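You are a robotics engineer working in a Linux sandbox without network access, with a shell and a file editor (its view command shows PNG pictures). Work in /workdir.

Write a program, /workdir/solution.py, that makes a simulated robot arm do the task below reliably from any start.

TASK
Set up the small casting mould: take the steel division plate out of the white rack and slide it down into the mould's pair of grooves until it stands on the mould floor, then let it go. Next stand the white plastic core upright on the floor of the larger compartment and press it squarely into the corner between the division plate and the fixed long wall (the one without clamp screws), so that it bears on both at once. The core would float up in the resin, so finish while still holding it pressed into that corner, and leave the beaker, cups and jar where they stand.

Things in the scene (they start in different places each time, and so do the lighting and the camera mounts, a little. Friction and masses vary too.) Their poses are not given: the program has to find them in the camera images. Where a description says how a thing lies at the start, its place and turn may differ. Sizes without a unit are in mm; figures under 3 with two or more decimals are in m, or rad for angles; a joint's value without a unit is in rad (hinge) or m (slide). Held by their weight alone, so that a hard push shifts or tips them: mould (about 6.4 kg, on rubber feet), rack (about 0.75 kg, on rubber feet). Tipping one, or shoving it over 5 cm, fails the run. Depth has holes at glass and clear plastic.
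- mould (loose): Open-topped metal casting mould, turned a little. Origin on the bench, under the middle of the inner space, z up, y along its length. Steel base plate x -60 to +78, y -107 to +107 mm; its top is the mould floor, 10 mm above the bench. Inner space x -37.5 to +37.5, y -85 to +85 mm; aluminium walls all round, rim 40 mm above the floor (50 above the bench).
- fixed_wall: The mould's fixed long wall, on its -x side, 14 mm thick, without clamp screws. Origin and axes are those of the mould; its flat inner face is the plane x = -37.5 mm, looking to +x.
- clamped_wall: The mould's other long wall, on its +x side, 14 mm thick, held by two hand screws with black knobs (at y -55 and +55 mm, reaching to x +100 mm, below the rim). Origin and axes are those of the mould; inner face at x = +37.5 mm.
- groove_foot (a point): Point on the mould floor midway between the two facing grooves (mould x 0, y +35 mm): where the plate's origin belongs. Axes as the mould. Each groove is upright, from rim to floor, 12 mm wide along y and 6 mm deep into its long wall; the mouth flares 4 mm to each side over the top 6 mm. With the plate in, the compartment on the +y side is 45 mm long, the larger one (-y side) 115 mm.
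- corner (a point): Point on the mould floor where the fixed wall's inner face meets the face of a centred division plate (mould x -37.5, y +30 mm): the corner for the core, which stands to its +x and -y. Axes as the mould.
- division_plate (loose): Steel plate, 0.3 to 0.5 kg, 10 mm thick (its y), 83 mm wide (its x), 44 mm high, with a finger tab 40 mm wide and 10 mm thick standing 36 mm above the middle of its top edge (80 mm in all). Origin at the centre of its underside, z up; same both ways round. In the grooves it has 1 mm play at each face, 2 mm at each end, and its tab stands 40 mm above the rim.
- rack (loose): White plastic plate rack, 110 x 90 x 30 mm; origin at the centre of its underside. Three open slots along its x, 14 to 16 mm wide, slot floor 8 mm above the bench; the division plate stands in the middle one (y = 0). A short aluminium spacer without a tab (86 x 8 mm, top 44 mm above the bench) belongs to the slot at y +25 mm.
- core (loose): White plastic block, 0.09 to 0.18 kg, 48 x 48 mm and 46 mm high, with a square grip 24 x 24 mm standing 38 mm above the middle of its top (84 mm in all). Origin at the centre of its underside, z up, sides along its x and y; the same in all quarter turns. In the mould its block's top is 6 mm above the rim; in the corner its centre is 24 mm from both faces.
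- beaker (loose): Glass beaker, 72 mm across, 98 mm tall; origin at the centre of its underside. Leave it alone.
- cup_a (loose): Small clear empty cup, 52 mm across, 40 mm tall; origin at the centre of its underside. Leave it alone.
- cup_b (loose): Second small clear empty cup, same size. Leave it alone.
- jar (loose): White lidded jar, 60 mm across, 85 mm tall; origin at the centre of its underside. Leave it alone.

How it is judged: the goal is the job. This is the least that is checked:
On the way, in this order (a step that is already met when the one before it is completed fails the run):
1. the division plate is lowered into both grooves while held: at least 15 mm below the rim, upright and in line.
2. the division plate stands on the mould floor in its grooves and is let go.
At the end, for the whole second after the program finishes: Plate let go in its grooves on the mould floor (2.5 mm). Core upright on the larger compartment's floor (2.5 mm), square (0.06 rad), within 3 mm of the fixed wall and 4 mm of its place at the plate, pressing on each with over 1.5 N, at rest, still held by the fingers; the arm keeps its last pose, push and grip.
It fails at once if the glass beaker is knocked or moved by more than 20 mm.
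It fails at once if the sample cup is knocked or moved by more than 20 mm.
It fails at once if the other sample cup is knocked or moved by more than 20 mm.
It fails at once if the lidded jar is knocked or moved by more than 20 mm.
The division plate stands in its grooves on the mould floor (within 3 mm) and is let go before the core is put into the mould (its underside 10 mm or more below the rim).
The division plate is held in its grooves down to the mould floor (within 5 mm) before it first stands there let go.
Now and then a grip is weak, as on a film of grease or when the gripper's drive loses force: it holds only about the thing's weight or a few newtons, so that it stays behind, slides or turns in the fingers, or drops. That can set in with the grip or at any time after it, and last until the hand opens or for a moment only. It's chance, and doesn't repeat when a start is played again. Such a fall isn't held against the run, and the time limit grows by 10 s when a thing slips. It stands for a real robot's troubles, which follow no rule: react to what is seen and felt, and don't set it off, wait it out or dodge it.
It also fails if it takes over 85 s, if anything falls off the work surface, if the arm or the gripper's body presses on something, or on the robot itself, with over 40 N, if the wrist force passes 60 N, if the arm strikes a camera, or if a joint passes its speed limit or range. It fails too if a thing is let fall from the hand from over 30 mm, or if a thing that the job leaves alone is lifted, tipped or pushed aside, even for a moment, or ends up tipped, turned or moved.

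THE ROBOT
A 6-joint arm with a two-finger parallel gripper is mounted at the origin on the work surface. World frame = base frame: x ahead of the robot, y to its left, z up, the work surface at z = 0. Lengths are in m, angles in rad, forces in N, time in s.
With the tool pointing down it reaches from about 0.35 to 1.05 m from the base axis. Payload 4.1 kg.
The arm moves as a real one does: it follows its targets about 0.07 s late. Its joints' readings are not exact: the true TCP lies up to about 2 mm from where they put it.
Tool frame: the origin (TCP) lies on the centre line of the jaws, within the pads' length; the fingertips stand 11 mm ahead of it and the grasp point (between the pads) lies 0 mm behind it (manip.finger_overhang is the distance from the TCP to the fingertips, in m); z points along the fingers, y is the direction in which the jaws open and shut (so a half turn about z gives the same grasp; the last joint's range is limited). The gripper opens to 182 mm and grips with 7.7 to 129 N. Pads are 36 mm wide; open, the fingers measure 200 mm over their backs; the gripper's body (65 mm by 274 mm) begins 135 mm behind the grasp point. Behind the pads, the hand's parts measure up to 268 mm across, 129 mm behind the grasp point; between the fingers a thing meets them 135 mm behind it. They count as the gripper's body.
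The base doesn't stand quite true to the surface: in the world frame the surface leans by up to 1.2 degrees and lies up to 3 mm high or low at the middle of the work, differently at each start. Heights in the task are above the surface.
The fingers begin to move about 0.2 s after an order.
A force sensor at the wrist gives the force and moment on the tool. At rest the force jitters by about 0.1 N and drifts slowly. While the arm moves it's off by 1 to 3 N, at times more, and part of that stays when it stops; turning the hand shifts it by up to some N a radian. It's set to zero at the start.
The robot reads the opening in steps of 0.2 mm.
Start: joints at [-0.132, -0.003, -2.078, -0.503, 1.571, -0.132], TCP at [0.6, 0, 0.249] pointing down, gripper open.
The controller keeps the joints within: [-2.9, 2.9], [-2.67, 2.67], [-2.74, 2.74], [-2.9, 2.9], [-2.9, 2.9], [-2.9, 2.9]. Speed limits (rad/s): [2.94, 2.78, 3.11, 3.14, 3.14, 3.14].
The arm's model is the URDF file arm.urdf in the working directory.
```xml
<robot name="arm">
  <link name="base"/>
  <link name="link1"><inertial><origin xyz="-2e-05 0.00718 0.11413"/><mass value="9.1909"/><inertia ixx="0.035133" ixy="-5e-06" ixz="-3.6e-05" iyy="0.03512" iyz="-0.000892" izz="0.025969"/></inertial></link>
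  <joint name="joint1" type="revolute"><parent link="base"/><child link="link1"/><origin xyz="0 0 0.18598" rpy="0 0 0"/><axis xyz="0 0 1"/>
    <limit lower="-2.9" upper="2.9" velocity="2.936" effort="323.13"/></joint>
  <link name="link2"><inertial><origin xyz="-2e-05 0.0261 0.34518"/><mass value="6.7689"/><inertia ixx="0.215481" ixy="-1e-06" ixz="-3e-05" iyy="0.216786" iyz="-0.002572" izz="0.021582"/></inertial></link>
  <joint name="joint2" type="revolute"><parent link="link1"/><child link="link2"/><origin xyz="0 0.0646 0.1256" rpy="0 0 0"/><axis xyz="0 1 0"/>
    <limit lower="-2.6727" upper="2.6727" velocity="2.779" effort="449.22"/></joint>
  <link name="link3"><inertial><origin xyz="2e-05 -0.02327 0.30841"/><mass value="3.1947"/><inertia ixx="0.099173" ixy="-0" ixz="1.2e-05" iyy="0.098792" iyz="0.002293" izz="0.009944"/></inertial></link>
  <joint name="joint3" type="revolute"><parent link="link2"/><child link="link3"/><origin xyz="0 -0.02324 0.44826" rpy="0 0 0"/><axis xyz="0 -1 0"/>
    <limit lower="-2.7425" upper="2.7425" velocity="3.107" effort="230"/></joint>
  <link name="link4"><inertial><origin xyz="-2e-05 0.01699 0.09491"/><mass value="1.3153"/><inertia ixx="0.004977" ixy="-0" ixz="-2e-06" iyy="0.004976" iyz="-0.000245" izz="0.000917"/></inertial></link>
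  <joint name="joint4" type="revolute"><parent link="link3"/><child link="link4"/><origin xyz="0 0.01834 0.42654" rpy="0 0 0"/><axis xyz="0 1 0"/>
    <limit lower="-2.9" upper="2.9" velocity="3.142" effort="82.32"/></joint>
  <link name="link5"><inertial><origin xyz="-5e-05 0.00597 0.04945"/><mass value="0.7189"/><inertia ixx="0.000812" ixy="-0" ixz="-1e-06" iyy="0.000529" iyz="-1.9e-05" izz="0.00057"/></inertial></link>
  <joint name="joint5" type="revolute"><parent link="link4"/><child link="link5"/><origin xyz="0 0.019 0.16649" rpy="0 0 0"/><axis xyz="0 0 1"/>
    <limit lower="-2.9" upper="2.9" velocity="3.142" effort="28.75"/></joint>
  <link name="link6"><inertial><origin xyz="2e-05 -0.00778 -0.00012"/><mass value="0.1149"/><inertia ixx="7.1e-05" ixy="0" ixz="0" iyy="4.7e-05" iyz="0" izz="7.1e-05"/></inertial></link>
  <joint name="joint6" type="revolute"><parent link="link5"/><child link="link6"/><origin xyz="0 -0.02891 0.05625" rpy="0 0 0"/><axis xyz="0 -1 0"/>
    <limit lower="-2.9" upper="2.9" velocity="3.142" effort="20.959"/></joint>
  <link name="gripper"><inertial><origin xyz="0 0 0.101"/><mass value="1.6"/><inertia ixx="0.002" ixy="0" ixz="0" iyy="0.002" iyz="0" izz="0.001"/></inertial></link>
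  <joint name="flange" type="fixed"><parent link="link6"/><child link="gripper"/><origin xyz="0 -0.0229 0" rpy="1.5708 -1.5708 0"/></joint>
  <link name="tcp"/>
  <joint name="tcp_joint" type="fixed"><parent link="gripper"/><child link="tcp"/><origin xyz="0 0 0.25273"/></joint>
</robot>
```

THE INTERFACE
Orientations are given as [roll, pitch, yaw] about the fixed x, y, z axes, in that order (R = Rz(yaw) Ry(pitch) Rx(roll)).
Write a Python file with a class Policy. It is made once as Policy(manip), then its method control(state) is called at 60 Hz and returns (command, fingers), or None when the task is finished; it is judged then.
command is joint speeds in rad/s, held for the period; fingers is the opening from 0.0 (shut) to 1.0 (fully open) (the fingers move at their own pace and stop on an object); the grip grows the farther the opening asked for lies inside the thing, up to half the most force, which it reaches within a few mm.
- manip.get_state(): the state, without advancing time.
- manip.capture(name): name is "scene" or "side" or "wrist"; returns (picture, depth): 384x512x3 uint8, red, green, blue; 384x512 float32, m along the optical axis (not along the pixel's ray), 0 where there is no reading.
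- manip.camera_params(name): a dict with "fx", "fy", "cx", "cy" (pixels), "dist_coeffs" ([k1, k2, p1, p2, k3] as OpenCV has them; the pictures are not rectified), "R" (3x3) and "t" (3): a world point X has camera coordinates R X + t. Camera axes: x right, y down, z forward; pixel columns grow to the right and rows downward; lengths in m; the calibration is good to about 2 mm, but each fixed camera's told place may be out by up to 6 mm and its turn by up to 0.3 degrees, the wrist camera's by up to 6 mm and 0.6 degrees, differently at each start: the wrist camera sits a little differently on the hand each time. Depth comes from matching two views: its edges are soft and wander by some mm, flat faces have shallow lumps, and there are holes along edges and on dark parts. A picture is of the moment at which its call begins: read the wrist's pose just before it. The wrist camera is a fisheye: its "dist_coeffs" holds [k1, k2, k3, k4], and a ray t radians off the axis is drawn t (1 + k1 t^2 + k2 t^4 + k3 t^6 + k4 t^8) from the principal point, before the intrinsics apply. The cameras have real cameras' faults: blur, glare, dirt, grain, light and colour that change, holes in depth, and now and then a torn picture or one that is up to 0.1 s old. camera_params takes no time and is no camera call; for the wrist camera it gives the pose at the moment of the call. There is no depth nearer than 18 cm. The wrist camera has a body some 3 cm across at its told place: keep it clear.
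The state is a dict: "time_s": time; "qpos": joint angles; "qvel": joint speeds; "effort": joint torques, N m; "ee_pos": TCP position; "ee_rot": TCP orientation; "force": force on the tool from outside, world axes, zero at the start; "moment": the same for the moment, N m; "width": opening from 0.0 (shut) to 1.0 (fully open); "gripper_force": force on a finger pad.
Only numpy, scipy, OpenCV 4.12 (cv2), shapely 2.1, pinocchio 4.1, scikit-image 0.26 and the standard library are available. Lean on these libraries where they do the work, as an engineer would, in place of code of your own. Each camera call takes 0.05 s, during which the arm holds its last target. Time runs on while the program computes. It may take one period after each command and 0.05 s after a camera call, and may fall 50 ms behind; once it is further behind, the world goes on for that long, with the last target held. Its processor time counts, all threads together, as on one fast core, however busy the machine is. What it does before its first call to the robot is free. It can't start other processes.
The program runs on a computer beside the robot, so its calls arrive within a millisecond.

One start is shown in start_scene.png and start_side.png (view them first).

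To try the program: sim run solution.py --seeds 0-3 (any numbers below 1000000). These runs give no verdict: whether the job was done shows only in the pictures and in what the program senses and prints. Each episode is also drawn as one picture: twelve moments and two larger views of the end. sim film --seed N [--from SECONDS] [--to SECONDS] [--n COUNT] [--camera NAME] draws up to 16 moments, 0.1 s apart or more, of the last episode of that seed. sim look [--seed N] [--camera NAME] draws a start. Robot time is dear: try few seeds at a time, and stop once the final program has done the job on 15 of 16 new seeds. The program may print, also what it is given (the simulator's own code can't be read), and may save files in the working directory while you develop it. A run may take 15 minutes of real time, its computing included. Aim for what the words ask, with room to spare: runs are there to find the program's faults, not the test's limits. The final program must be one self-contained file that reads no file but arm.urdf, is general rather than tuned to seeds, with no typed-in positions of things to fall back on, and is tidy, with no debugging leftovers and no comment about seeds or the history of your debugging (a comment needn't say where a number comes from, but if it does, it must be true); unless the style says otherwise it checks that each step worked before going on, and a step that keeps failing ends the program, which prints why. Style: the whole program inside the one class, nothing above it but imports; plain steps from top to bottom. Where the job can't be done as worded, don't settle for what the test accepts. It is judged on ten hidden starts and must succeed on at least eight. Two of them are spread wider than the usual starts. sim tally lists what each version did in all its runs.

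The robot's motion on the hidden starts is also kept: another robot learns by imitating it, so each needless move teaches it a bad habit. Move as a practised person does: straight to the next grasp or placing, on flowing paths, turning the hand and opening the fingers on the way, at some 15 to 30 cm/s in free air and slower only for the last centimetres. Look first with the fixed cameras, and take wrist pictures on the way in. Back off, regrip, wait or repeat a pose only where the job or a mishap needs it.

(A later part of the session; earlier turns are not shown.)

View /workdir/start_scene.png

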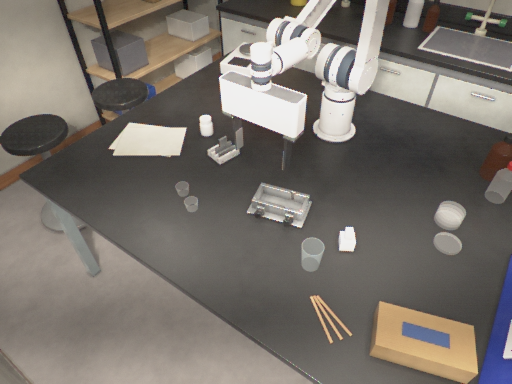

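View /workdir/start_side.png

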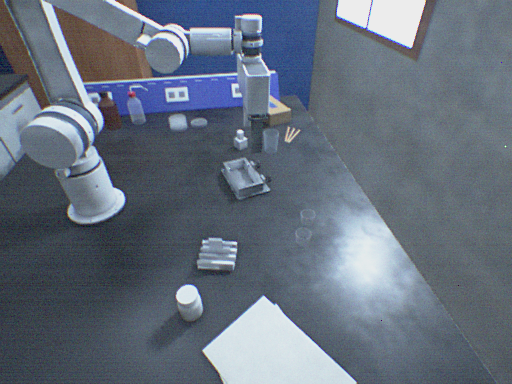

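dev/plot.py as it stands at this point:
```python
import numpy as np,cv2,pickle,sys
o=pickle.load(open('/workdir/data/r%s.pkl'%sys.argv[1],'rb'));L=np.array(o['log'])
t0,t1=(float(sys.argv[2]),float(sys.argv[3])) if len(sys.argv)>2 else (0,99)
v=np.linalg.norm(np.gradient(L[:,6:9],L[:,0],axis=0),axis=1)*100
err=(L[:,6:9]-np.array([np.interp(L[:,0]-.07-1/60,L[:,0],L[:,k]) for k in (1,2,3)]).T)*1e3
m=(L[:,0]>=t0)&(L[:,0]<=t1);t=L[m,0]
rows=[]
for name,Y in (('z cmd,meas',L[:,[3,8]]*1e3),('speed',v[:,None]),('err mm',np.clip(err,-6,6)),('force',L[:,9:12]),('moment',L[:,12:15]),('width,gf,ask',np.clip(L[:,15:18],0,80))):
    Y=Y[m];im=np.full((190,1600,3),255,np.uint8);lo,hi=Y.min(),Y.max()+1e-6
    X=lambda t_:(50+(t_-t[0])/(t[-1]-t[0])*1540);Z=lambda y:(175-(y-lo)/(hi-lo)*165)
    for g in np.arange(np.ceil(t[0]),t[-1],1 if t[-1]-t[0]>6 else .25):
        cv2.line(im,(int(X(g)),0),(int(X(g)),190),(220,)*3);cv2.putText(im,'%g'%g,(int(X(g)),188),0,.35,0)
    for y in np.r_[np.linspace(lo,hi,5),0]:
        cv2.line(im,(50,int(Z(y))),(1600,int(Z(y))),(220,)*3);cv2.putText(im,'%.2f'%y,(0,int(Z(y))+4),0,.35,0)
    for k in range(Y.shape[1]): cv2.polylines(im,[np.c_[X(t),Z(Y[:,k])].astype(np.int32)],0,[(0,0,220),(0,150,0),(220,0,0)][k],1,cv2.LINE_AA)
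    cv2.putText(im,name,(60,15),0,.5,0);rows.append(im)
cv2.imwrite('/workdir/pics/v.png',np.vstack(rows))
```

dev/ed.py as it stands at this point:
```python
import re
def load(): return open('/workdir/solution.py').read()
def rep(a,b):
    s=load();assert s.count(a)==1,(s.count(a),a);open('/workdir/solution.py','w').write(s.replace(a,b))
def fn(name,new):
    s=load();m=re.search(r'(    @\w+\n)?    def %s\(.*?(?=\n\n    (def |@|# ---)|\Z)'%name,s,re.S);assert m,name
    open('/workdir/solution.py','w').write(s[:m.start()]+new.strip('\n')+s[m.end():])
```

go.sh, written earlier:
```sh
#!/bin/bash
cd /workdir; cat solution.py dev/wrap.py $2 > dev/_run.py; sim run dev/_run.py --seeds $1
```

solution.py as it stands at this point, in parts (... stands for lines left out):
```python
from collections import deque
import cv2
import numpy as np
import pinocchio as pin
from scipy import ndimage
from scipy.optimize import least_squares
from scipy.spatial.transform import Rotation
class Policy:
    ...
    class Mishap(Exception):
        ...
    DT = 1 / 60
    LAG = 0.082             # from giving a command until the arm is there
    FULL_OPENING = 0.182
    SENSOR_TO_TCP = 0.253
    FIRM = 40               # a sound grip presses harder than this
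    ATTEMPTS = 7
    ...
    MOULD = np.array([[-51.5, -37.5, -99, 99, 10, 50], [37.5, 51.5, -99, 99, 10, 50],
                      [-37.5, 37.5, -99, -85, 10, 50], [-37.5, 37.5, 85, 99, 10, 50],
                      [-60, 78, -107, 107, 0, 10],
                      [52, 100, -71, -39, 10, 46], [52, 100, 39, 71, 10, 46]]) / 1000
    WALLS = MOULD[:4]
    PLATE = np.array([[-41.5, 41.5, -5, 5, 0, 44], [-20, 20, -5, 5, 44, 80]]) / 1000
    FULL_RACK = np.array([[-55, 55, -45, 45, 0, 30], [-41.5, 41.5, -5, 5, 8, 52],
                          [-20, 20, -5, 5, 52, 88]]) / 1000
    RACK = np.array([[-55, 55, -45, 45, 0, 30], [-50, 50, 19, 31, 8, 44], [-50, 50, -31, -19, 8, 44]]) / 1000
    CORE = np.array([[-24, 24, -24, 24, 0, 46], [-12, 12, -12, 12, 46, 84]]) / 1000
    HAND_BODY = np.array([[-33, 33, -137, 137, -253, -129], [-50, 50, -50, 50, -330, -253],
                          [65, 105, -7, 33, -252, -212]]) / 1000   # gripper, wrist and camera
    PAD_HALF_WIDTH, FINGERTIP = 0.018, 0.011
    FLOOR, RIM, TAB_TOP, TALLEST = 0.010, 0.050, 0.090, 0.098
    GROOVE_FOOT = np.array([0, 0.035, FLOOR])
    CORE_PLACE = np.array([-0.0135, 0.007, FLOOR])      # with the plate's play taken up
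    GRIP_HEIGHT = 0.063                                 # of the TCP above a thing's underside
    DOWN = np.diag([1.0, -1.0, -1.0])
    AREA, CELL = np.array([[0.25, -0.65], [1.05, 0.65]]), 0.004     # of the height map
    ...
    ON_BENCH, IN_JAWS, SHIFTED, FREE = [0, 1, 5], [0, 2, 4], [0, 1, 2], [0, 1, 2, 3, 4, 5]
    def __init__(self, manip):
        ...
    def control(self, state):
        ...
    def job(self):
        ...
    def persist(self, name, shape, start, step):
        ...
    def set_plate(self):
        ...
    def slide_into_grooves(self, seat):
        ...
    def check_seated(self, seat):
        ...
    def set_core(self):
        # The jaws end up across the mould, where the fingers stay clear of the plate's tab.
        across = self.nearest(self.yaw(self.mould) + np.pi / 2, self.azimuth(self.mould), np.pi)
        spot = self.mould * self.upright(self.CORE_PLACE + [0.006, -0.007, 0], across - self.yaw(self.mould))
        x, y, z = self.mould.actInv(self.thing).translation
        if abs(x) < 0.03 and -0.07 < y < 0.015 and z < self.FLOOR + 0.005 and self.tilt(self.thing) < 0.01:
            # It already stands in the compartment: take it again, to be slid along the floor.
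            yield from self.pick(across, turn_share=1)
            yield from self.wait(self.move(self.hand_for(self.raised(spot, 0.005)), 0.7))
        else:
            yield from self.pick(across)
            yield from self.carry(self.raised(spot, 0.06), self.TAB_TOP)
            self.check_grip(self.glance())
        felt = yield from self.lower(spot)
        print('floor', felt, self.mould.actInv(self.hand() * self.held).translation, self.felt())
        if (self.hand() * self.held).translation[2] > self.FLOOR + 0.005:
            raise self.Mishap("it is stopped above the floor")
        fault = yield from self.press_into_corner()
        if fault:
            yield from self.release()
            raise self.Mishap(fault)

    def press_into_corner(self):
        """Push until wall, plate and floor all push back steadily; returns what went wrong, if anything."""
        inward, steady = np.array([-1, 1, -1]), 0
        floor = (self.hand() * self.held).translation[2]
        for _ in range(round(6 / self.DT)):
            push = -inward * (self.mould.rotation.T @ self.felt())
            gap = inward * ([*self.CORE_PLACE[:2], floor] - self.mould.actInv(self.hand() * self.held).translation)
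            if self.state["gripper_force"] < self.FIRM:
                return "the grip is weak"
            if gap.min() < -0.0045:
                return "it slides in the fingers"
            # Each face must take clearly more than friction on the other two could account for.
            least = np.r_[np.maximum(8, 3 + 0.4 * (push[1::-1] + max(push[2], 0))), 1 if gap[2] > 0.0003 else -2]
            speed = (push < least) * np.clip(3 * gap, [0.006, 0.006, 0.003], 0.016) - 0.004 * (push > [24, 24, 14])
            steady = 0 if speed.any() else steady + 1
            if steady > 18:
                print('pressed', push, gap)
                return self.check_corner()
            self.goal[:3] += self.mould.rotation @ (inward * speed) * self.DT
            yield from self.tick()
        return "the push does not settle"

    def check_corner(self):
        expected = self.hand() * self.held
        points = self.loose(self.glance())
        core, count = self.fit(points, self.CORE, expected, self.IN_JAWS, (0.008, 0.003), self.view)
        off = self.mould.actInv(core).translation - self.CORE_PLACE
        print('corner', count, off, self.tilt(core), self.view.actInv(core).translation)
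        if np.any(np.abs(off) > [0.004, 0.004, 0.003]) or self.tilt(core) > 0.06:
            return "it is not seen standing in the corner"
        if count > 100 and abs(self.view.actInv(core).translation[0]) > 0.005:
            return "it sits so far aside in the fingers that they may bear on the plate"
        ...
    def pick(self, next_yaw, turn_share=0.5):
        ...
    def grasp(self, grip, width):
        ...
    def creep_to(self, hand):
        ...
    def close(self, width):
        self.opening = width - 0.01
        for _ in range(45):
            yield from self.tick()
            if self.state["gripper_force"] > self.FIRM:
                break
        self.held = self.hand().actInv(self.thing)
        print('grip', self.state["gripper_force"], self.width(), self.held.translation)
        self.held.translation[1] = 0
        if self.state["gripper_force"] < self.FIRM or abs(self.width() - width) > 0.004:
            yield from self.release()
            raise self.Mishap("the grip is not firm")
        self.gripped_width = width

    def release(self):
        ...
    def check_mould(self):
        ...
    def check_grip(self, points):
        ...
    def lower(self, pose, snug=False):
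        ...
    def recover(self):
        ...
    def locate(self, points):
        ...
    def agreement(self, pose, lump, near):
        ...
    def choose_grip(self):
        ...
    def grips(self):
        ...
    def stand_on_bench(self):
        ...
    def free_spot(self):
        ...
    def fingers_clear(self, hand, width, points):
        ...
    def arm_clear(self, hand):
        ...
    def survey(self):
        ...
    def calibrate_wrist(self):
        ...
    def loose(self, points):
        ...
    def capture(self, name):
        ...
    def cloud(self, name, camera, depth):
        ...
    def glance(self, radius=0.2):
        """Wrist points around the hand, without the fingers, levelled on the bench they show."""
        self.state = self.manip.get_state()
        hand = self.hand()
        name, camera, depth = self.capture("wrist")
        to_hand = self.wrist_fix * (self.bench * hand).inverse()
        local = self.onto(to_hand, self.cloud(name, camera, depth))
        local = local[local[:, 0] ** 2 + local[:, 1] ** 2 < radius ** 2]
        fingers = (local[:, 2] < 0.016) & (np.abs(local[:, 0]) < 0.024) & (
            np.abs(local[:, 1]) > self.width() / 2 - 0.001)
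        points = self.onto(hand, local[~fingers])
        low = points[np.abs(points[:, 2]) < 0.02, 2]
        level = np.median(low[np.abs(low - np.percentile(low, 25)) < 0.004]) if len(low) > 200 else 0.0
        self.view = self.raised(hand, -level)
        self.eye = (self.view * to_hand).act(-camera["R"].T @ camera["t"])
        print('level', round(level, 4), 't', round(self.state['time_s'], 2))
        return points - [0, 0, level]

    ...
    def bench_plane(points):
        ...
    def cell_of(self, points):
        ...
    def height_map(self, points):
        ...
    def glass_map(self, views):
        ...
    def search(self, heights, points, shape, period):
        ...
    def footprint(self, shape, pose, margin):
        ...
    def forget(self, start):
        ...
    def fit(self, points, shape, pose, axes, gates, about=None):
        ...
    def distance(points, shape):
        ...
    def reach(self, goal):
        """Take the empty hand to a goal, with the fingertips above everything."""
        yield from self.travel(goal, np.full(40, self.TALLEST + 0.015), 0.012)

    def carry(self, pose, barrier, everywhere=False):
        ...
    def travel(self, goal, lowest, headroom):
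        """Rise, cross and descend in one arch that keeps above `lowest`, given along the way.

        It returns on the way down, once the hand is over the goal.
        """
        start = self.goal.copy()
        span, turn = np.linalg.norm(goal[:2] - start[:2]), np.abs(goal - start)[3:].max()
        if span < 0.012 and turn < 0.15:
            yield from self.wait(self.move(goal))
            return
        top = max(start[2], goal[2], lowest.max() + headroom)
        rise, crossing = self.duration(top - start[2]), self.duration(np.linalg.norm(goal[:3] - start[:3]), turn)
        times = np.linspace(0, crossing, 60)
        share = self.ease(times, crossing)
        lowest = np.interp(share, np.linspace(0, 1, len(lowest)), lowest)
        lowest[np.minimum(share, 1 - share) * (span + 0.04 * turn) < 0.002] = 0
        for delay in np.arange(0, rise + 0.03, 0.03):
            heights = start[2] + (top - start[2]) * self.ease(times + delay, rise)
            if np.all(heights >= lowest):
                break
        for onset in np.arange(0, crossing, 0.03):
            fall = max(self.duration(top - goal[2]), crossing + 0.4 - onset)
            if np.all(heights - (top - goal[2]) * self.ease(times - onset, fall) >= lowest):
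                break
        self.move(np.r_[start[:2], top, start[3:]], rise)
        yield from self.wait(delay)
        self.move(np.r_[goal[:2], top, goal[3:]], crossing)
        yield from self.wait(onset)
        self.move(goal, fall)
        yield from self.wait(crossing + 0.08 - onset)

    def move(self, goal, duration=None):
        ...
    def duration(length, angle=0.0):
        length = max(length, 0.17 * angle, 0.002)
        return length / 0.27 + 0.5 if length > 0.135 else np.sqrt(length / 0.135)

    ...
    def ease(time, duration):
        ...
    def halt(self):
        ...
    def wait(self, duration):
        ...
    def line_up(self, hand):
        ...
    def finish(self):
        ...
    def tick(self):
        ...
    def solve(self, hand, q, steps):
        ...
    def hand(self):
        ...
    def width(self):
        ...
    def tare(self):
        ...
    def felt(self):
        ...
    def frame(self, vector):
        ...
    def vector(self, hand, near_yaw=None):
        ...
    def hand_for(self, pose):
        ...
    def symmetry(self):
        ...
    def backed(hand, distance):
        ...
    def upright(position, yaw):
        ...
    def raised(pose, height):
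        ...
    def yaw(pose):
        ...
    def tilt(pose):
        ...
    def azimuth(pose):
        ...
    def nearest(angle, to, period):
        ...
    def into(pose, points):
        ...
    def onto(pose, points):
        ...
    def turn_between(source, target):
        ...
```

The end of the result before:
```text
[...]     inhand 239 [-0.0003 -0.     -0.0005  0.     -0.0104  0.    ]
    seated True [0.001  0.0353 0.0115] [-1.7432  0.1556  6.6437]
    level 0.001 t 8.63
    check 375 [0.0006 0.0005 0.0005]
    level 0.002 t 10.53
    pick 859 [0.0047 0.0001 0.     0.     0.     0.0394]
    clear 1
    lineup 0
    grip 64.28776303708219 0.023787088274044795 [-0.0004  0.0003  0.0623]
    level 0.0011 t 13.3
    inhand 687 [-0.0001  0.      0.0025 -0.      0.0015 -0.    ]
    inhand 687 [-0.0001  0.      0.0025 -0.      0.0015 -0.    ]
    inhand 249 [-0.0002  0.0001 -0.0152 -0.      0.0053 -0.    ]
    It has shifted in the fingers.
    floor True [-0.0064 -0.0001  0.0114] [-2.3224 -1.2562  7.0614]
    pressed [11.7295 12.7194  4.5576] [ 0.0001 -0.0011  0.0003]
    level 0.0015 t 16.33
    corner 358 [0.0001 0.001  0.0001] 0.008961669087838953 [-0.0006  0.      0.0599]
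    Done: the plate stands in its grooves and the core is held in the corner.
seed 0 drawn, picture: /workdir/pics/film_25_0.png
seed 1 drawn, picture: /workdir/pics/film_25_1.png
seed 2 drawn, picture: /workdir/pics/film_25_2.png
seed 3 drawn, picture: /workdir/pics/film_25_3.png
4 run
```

```bash
cd /workdir; python3 dev/plot.py 16674 12 16.1; cp pics/v.png pics/v2.png; python3 dev/plot.py 16671
```

View /workdir/pics/v.png

View /workdir/pics/v2.png

View /workdir/pics/film_25_3.png

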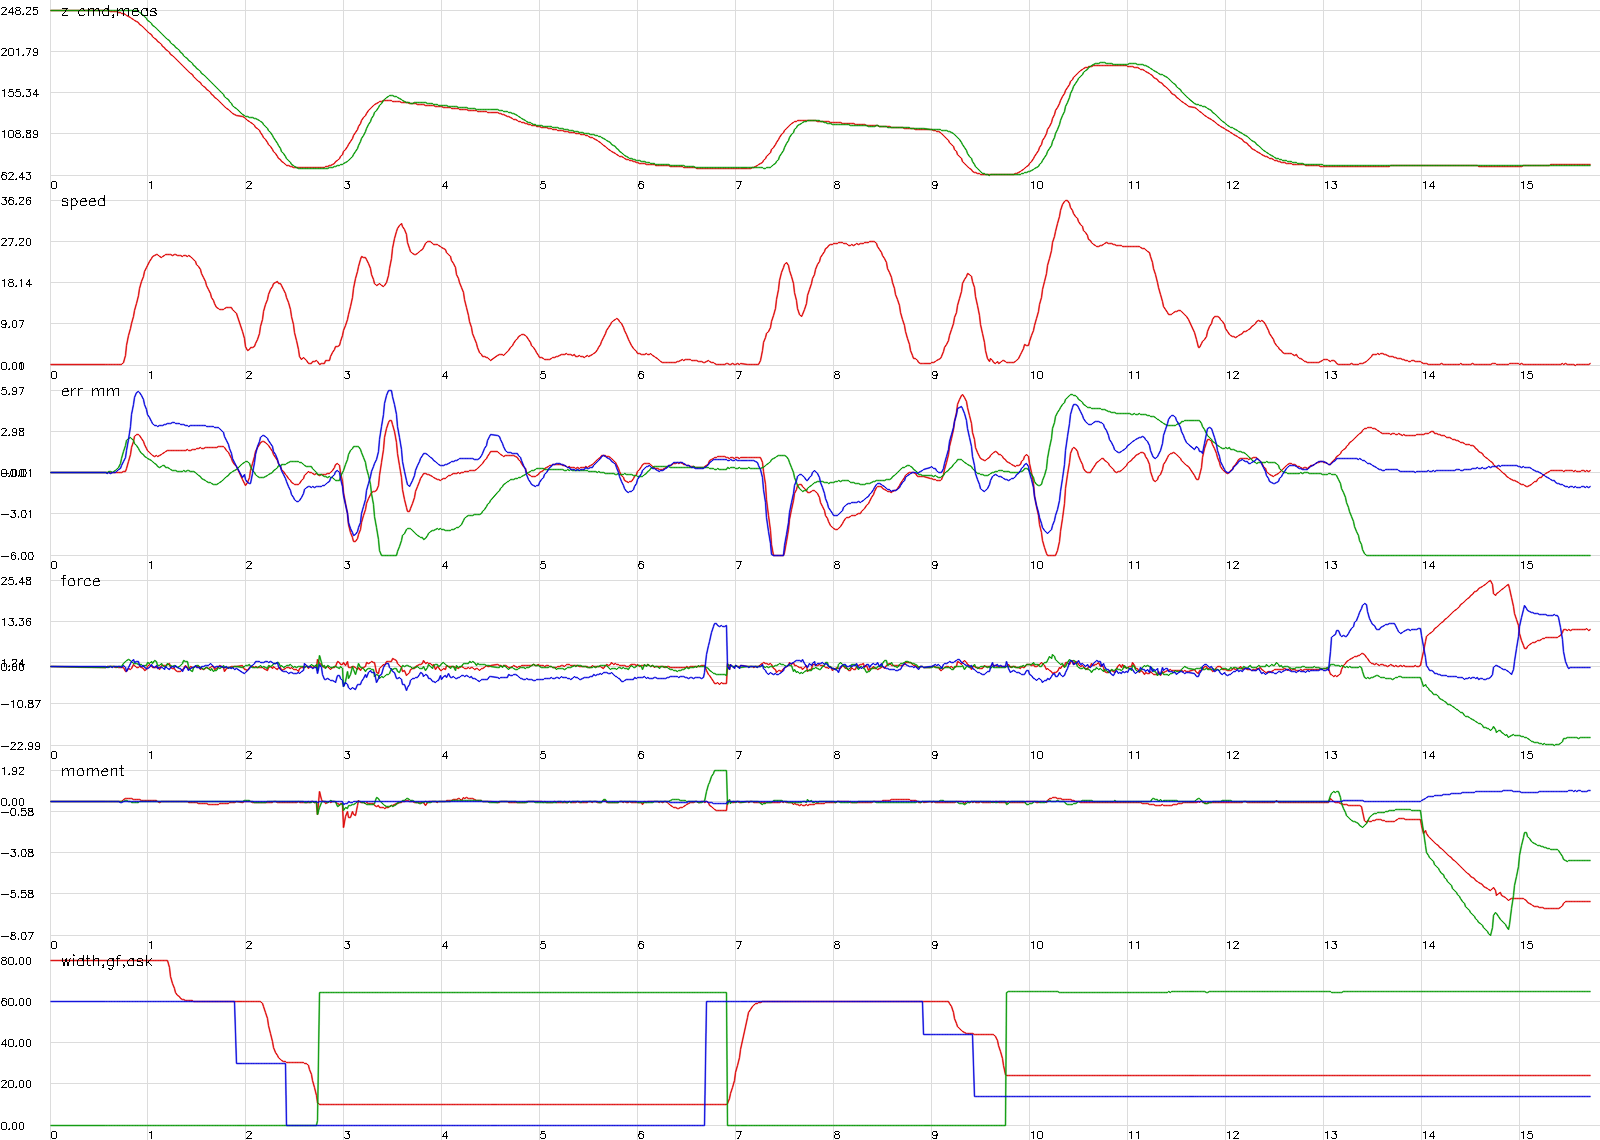

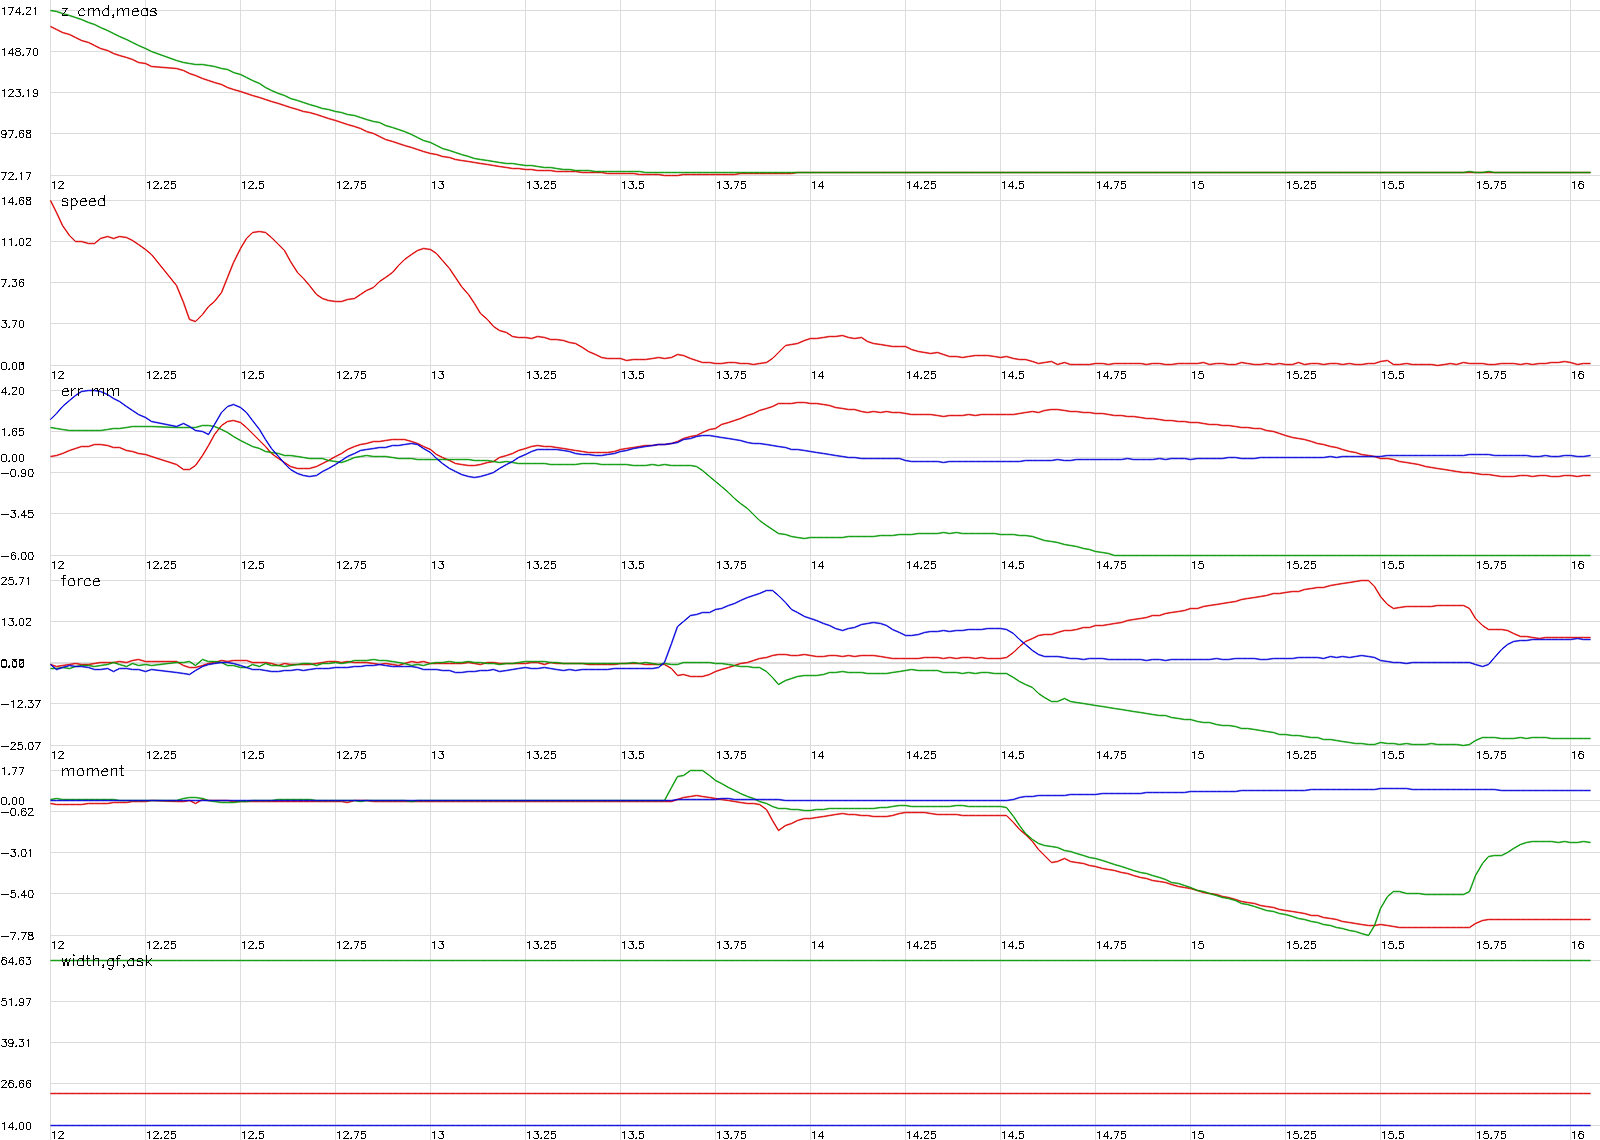

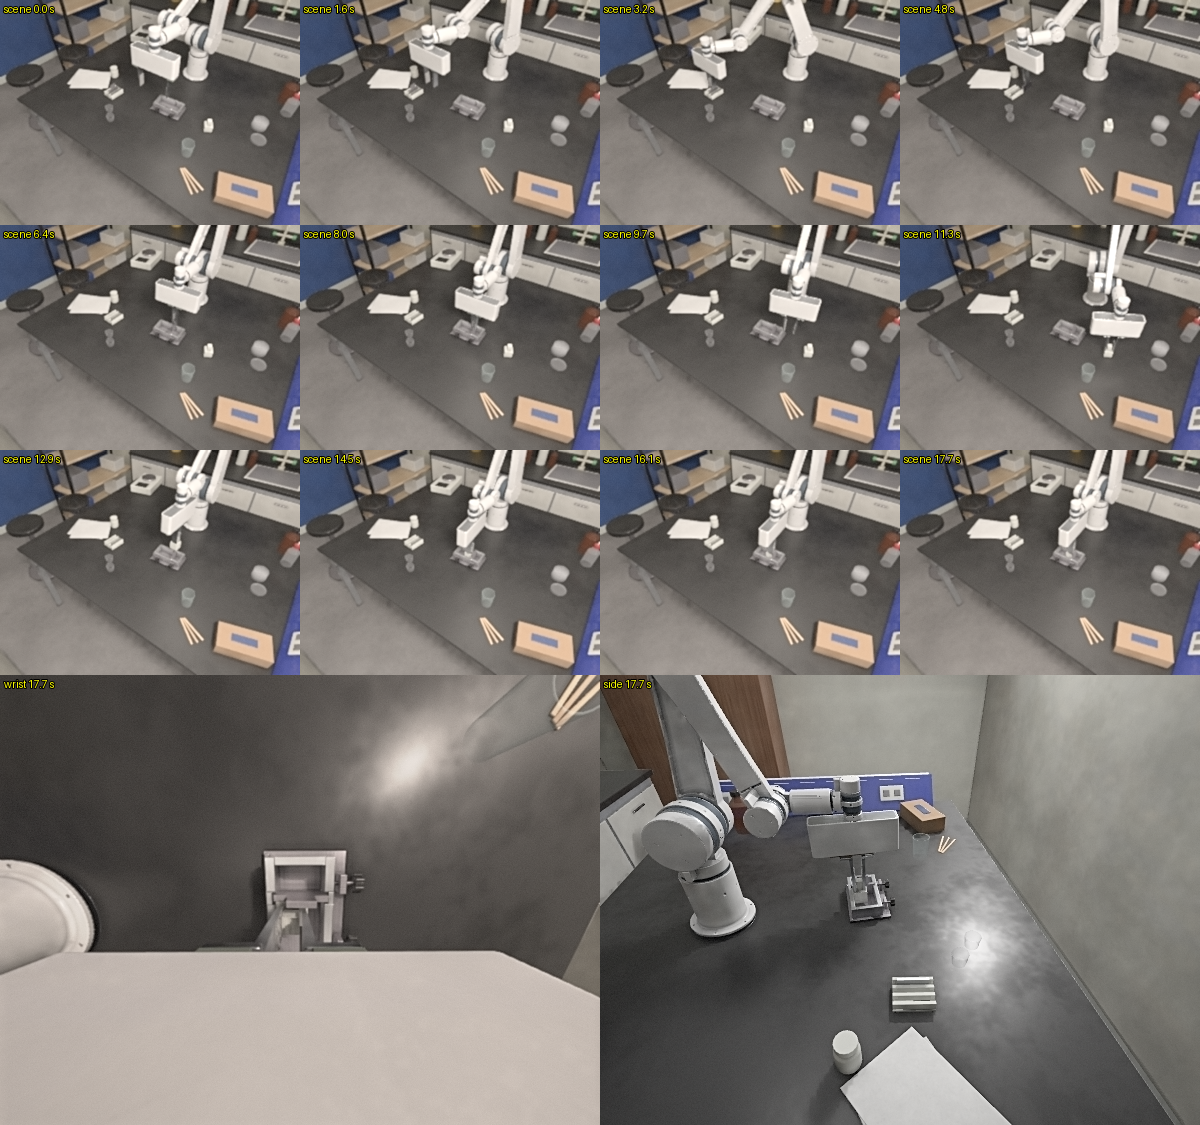

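```bash
cd /workdir; cat > dev/e3.py <<'E'
from ed import *
fn('press_into_corner','''
    def press_into_corner(self):
        """Push until wall, plate and floor all push back steadily; returns what went wrong, if anything."""
        inward, advancing, steady = np.array([-1, 1, -1]), np.zeros(3, bool), 0
        floor = (self.hand() * self.held).translation[2]
        for _ in range(round(7 / self.DT)):
            push = -inward * (self.mould.rotation.T @ self.felt())
            gap = inward * ([*self.CORE_PLACE[:2], floor] - self.mould.actInv(self.hand() * self.held).translation)
            if self.state["gripper_force"] < self.FIRM:
                return "the grip is weak"
            if gap.min() < -0.0045:
                return "it slides in the fingers"
            # Each face must take clearly more than friction on the other two could account for.
            # The band is wide, since the joints stick and slip.
            least = np.r_[np.clip(3 + 0.4 * (push[1::-1] + max(push[2], 0)), 8, 14), 1 if gap[2] > 0.0005 else -5]
            too_hard = push > [19, 19, 11]
            advancing = push < least + advancing * [1.5, 1.5, 0]
            pace = np.clip(3 * gap, [0.005, 0.005, 0.003], 0.016) * (0.3 if too_hard[:2].any() else 1)
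            speed = advancing * pace - too_hard * [0.008, 0.008, 0.005]
            steady = 0 if speed.any() else steady + 1
            if steady > 18:
                print('pressed', push, gap)
                return self.check_corner()
            self.goal[:3] += self.mould.rotation @ (inward * speed) * self.DT
            yield from self.tick()
        return "the push does not settle"
''')
rep('self.held = self.hand().actInv(self.thing)','self.held = self.hand().actInv(self.raised(self.thing, np.clip(self.level, -0.002, 0.002)))')
rep('self.view = self.raised(hand, -level)','self.view, self.level = self.raised(hand, -level), level')
rep('self.TALLEST + 0.015), 0.012)','self.TALLEST + 0.015), 0.025)')
rep('''        for onset in np.arange(0, crossing, 0.03):''','''        earliest = np.clip(crossing + 0.4 - max(0.9, (top - goal[2]) / 0.04), 0, crossing - 0.03)
        for onset in np.arange(earliest, crossing, 0.03):''')
rep('length / 0.27 + 0.5 if length > 0.135 else np.sqrt(length / 0.135)','length / 0.26 + 0.5 if length > 0.13 else np.sqrt(length / 0.13)')
E
cd dev; python3 e3.py; cat > inj.py <<'E'

_Spied=Policy
class Policy(_Spied):
    _done=()
    def carry(s,pose,barrier,everywhere=False):
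        key=id(s.shape)
        if key not in s._done and not everywhere:
            s._done+=(key,)
            rng=np.random.default_rng()
            spot=s.free_spot()
            yaw=s.goal[5]+rng.uniform(-1.2,1.2);yaw=np.clip(yaw,-1.4,1.4)
            ang=(0.3 if s.shape is s.PLATE else 0.85)*rng.choice([-1,1])
            R=pin.rpy.rpyToMatrix(ang,0,yaw) if s.shape is s.PLATE else pin.rpy.rpyToMatrix(ang,0,s.azimuth(spot)+rng.uniform(-.5,.5))
            p=pin.SE3(R,spot.translation+[0,0,0.004+s.shape[0,3]*abs(np.sin(ang))])
            yield from _Spied.carry(s,s.raised(p,.03),s.TALLEST,True)
            yield from s.wait(s.move(s.hand_for(p)));yield from s.finish()
            s.gripped_width=None;s.opening=.18
            yield from s.wait(1.)
            yield from s.wait(s.move(s.vector(s.backed(s.hand(),.08))))
            raise s.Mishap('TOPPLED')
        yield from _Spied.carry(s,pose,barrier,everywhere)
E
./go.sh 4-5 dev/inj.py
```

```text
seed 4: stopped at 32.79 s: the force at the wrist passed 60 N (32.79 s, 0.47 s of it while the program computed)
  peaks (forces smoothed over 0.04 s; joint_speed as a share of its limit): {'wrist_N': 74.12, 'joint_speed': 0.7}
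  printed:
    cal [[0.0198, 0.0004, 0.0128], [0.0185, 0.0006, 0.0119]] -0.002773575103579659
    search [ 0.327  0.53  -0.078 -0.349]
    search [ 0.315  0.534 -0.358  0.   ]
    search [ 0.271  0.574  0.218 -0.785]
    log 20542
    level 0.0007 t 2.58
    pick 289 [ 0.0037  0.0002  0.      0.     -0.     -0.0133]
    clear 0
    lineup 0
    grip 64.28247570991516 0.009849341238471674 [ 0.0006 -0.0017  0.0615]
    7.4 s, plate: TOPPLED.
    level 0.0013 t 8.64
    locate 1281 [0.861  0.9571 0.9594] 0.9578454332552693 [ 0.6686 -0.3909  0.0047] 1.5744734173967765
    clear 0
    grip chosen 1.8470419797306028 0.083 [ 0.6481 -0.4165  0.021   0.0037  0.7745 -2.2401]
    level 0.0021 t 10.89
    pick 1152 [-0.0009 -0.0004 -0.0002  0.0012 -0.0131  0.0019]
    clear 7
    grip 65.06863032620686 0.08195395256916997 [-0.0121  0.0004  0.0339]
    level 0.001 t 15.96
    inhand 1169 [-0.      0.     -0.0001 -0.0017 -0.      0.    ]
    level 0.001 t 19.54
    pick 304 [0.0002 0.0018 0.     0.     0.     0.0167]
    clear 0
    lineup 0
    grip 64.15333986282349 0.009849341238471674 [-0.0001 -0.0007  0.0609]
    level -0.0001 t 22.49
    mould 2344 [0.0006 0.0003 0.     0.     0.     0.0009]
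    inhand 243 [-0.      0.      0.0002 -0.     -0.      0.    ]
    seated True [0.0005 0.0355 0.0101] [-2.2864  0.1404  7.7529]
    level -0.0001 t 24.88
    check 375 [0.0012 0.0007 0.0002]
    level -0.0005 t 26.84
    pick 758 [ 0.0002 -0.0014  0.      0.      0.      0.0373]
    clear 25
    level -0.0006 t 26.91
    pick 763 [ 0.0002 -0.0018  0.      0.      0.      0.0306]
    clear 25
    level -0.0005 t 26.98
    pick 774 [ 0.0001 -0.0015  0.      0.      0.      0.0073]
    clear 40
    27.0 s, core: it is not seen standing free where it should be.
    level -0.0006 t 27.46
    locate 819 [0.9304 0.9304 0.9304] 0.9267399267399268 [0.5713 0.2194 0.0003] 0.0017103880410830885
    level -0.0005 t 27.81
    pick 808 [-0.0002 -0.0006  0.      0.     -0.     -0.0107]
    clear 15
    level -0.0005 t 27.88
    pick 800 [-0.0002 -0.0007  0.      0.     -0.     -0.0117]
    clear 29
    level -0.0005 t 27.94
    pick 800 [-0.0001  0.0003  0.      0.      0.      0.0156]
    clear 18
    28.0 s, core: it is not seen standing free where it should be.
    level -0.0006 t 28.48
    locate 763 [0.9659 0.9712 0.9712] 0.9711664482306684 [0.5718 0.219  0.0004] 0.011337152205564787
    level -0.0005 t 28.82
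    pick 809 [-0.0002 -0.0007  0.      0.      0.      0.0024]
    clear 0
    lineup 0
    grip 64.61450457572937 0.023787088274044795 [-0.0014  0.0007  0.0633]
    32.8 s, core: the hand ran into something.
seed 5: ran (33.45 s, 1.3 s of it while the program computed)
  peaks (forces smoothed over 0.04 s; joint_speed as a share of its limit): {'wrist_N': 59.15, 'joint_speed': 0.47}
  printed:
    cal [[0.0222, 0.0018, 0.009], [0.0231, 0.0021, 0.0108]] -0.002344615111448623
    search [ 0.33   0.554 -0.034 -0.175]
    search [ 0.221  0.402  0.206 -0.349]
    search [ 0.197  0.442 -0.19  -0.087]
    log 20543
    level -0.0006 t 2.23
    pick 276 [ 0.0084  0.0046  0.      0.     -0.     -0.0538]
    clear 0
    lineup 0
    grip 64.32539105415344 0.009849341238471674 [-0.0001 -0.0005  0.0632]
    7.1 s, plate: TOPPLED.
    level -0.0003 t 8.26
    locate 1264 [0.8513 0.9557 0.9557] 0.9620253164556962 [0.4912 0.3115 0.0051] 1.5716016993451327
    clear 0
    grip chosen 1.846927346040228 0.083 [ 0.4992  0.2798  0.0215 -0.0006  0.7716 -1.3247]
    level 0.0001 t 10.53
    pick 1252 [-0.0006 -0.0005 -0.0012 -0.0048  0.0098 -0.0004]
    clear 18
    level 0.0001 t 10.6
    pick 1219 [-0.001  -0.0002 -0.0009 -0.0002  0.0087 -0.0065]
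    clear 12
    level 0.0001 t 10.67
    pick 1257 [-0.0003 -0.0004 -0.001   0.0001  0.0144 -0.0011]
    clear 25
    10.7 s, plate: it is not seen standing free where it should be.
    level -0.0007 t 12.52
    locate 1296 [0.8611 0.9676 0.9676] 0.970679012345679 [0.4902 0.312  0.0056] 1.574129566715162
    clear 2
    grip chosen 1.800167624468731 0.083 [ 0.4986  0.2802  0.0219 -0.0068  0.7741 -1.3191]
    level 0.0001 t 14.25
    pick 1248 [-0.0023  0.0001 -0.0003 -0.0013  0.0207  0.0004]
    clear 7
    14.8 s, plate: the hand ran into something.
    level -0.0007 t 17.12
    locate 1225 [0.8457 0.8514 0.9641] 0.9673469387755103 [0.4914 0.312  0.0056] 1.5715042060077171
    clear 5
    grip chosen 1.8002406395677784 0.083 [ 0.4988  0.2801  0.022  -0.0068  0.7715 -1.3504]
    level 0.0001 t 18.86
    pick 1173 [-0.0008  0.0001 -0.0007 -0.0046 -0.0033  0.0008]
    clear 5
    19.4 s, plate: the hand ran into something.
    level -0.0007 t 21.73
    locate 1291 [0.8552 0.8552 0.914 ] 0.9426800929512006 [0.4935 0.3128 0.0057] 1.576583040378305
    clear 7
    grip chosen 1.8000398882876176 0.083 [ 0.5012  0.2809  0.022  -0.0092  0.7766 -1.3434]
    level 0.0001 t 23.62
    pick 1227 [ 0.0018  0.0005 -0.0002  0.0065 -0.0021  0.0023]
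    clear 37
    level 0.0001 t 23.68
    pick 1206 [ 0.0016  0.0004 -0.0003  0.007  -0.0083  0.0006]
    clear 25
    level 0.0001 t 23.75
    pick 1131 [ 0.002   0.0001 -0.0002  0.0003  0.0057  0.0033]
    clear 17
    23.8 s, plate: it is not seen standing free where it should be.
    level -0.0007 t 25.65
    locate 1255 [0.8478 0.9586 0.9586] 0.9529880478087649 [0.4901 0.3115 0.0054] 1.571153378207683
    clear 9
    grip chosen 1.800494970372248 0.083 [ 0.498   0.2798  0.0218  0.0003  0.7712 -1.3269]
    level 0.0001 t 27.43
    pick 1256 [-0.0024  0.0001 -0.0006 -0.0001  0.0112 -0.0039]
    clear 9
    27.9 s, plate: the hand ran into something.
    level -0.0007 t 30.21
    locate 1285 [0.8615 0.9588 0.9696] 0.9704280155642023 [0.4909 0.3118 0.0056] 1.574572638251926
    clear 0
    grip chosen 1.8002557634015255 0.083 [ 0.4986  0.2798  0.0219 -0.0011  0.7746 -1.3374]
    level 0.0001 t 31.95
    pick 1234 [-0.0018  0.0002 -0.0006  0.0017  0.0099 -0.0003]
    clear 28
    level 0.0001 t 32.02
    pick 1231 [-0.0005  0.0001 -0.0007  0.0001 -0.0021 -0.0017]
    clear 27
    level 0.0001 t 32.08
    pick 1110 [-0.0015 -0.     -0.0007 -0.0021  0.0053 -0.0005]
    clear 20
    32.1 s, plate: it is not seen standing free where it should be.
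    Stopped: the plate could not be set in 7 attempts.
seed 4 drawn, picture: /workdir/pics/film_27_4.png
seed 5 drawn, picture: /workdir/pics/film_27_5.png
2 run
```

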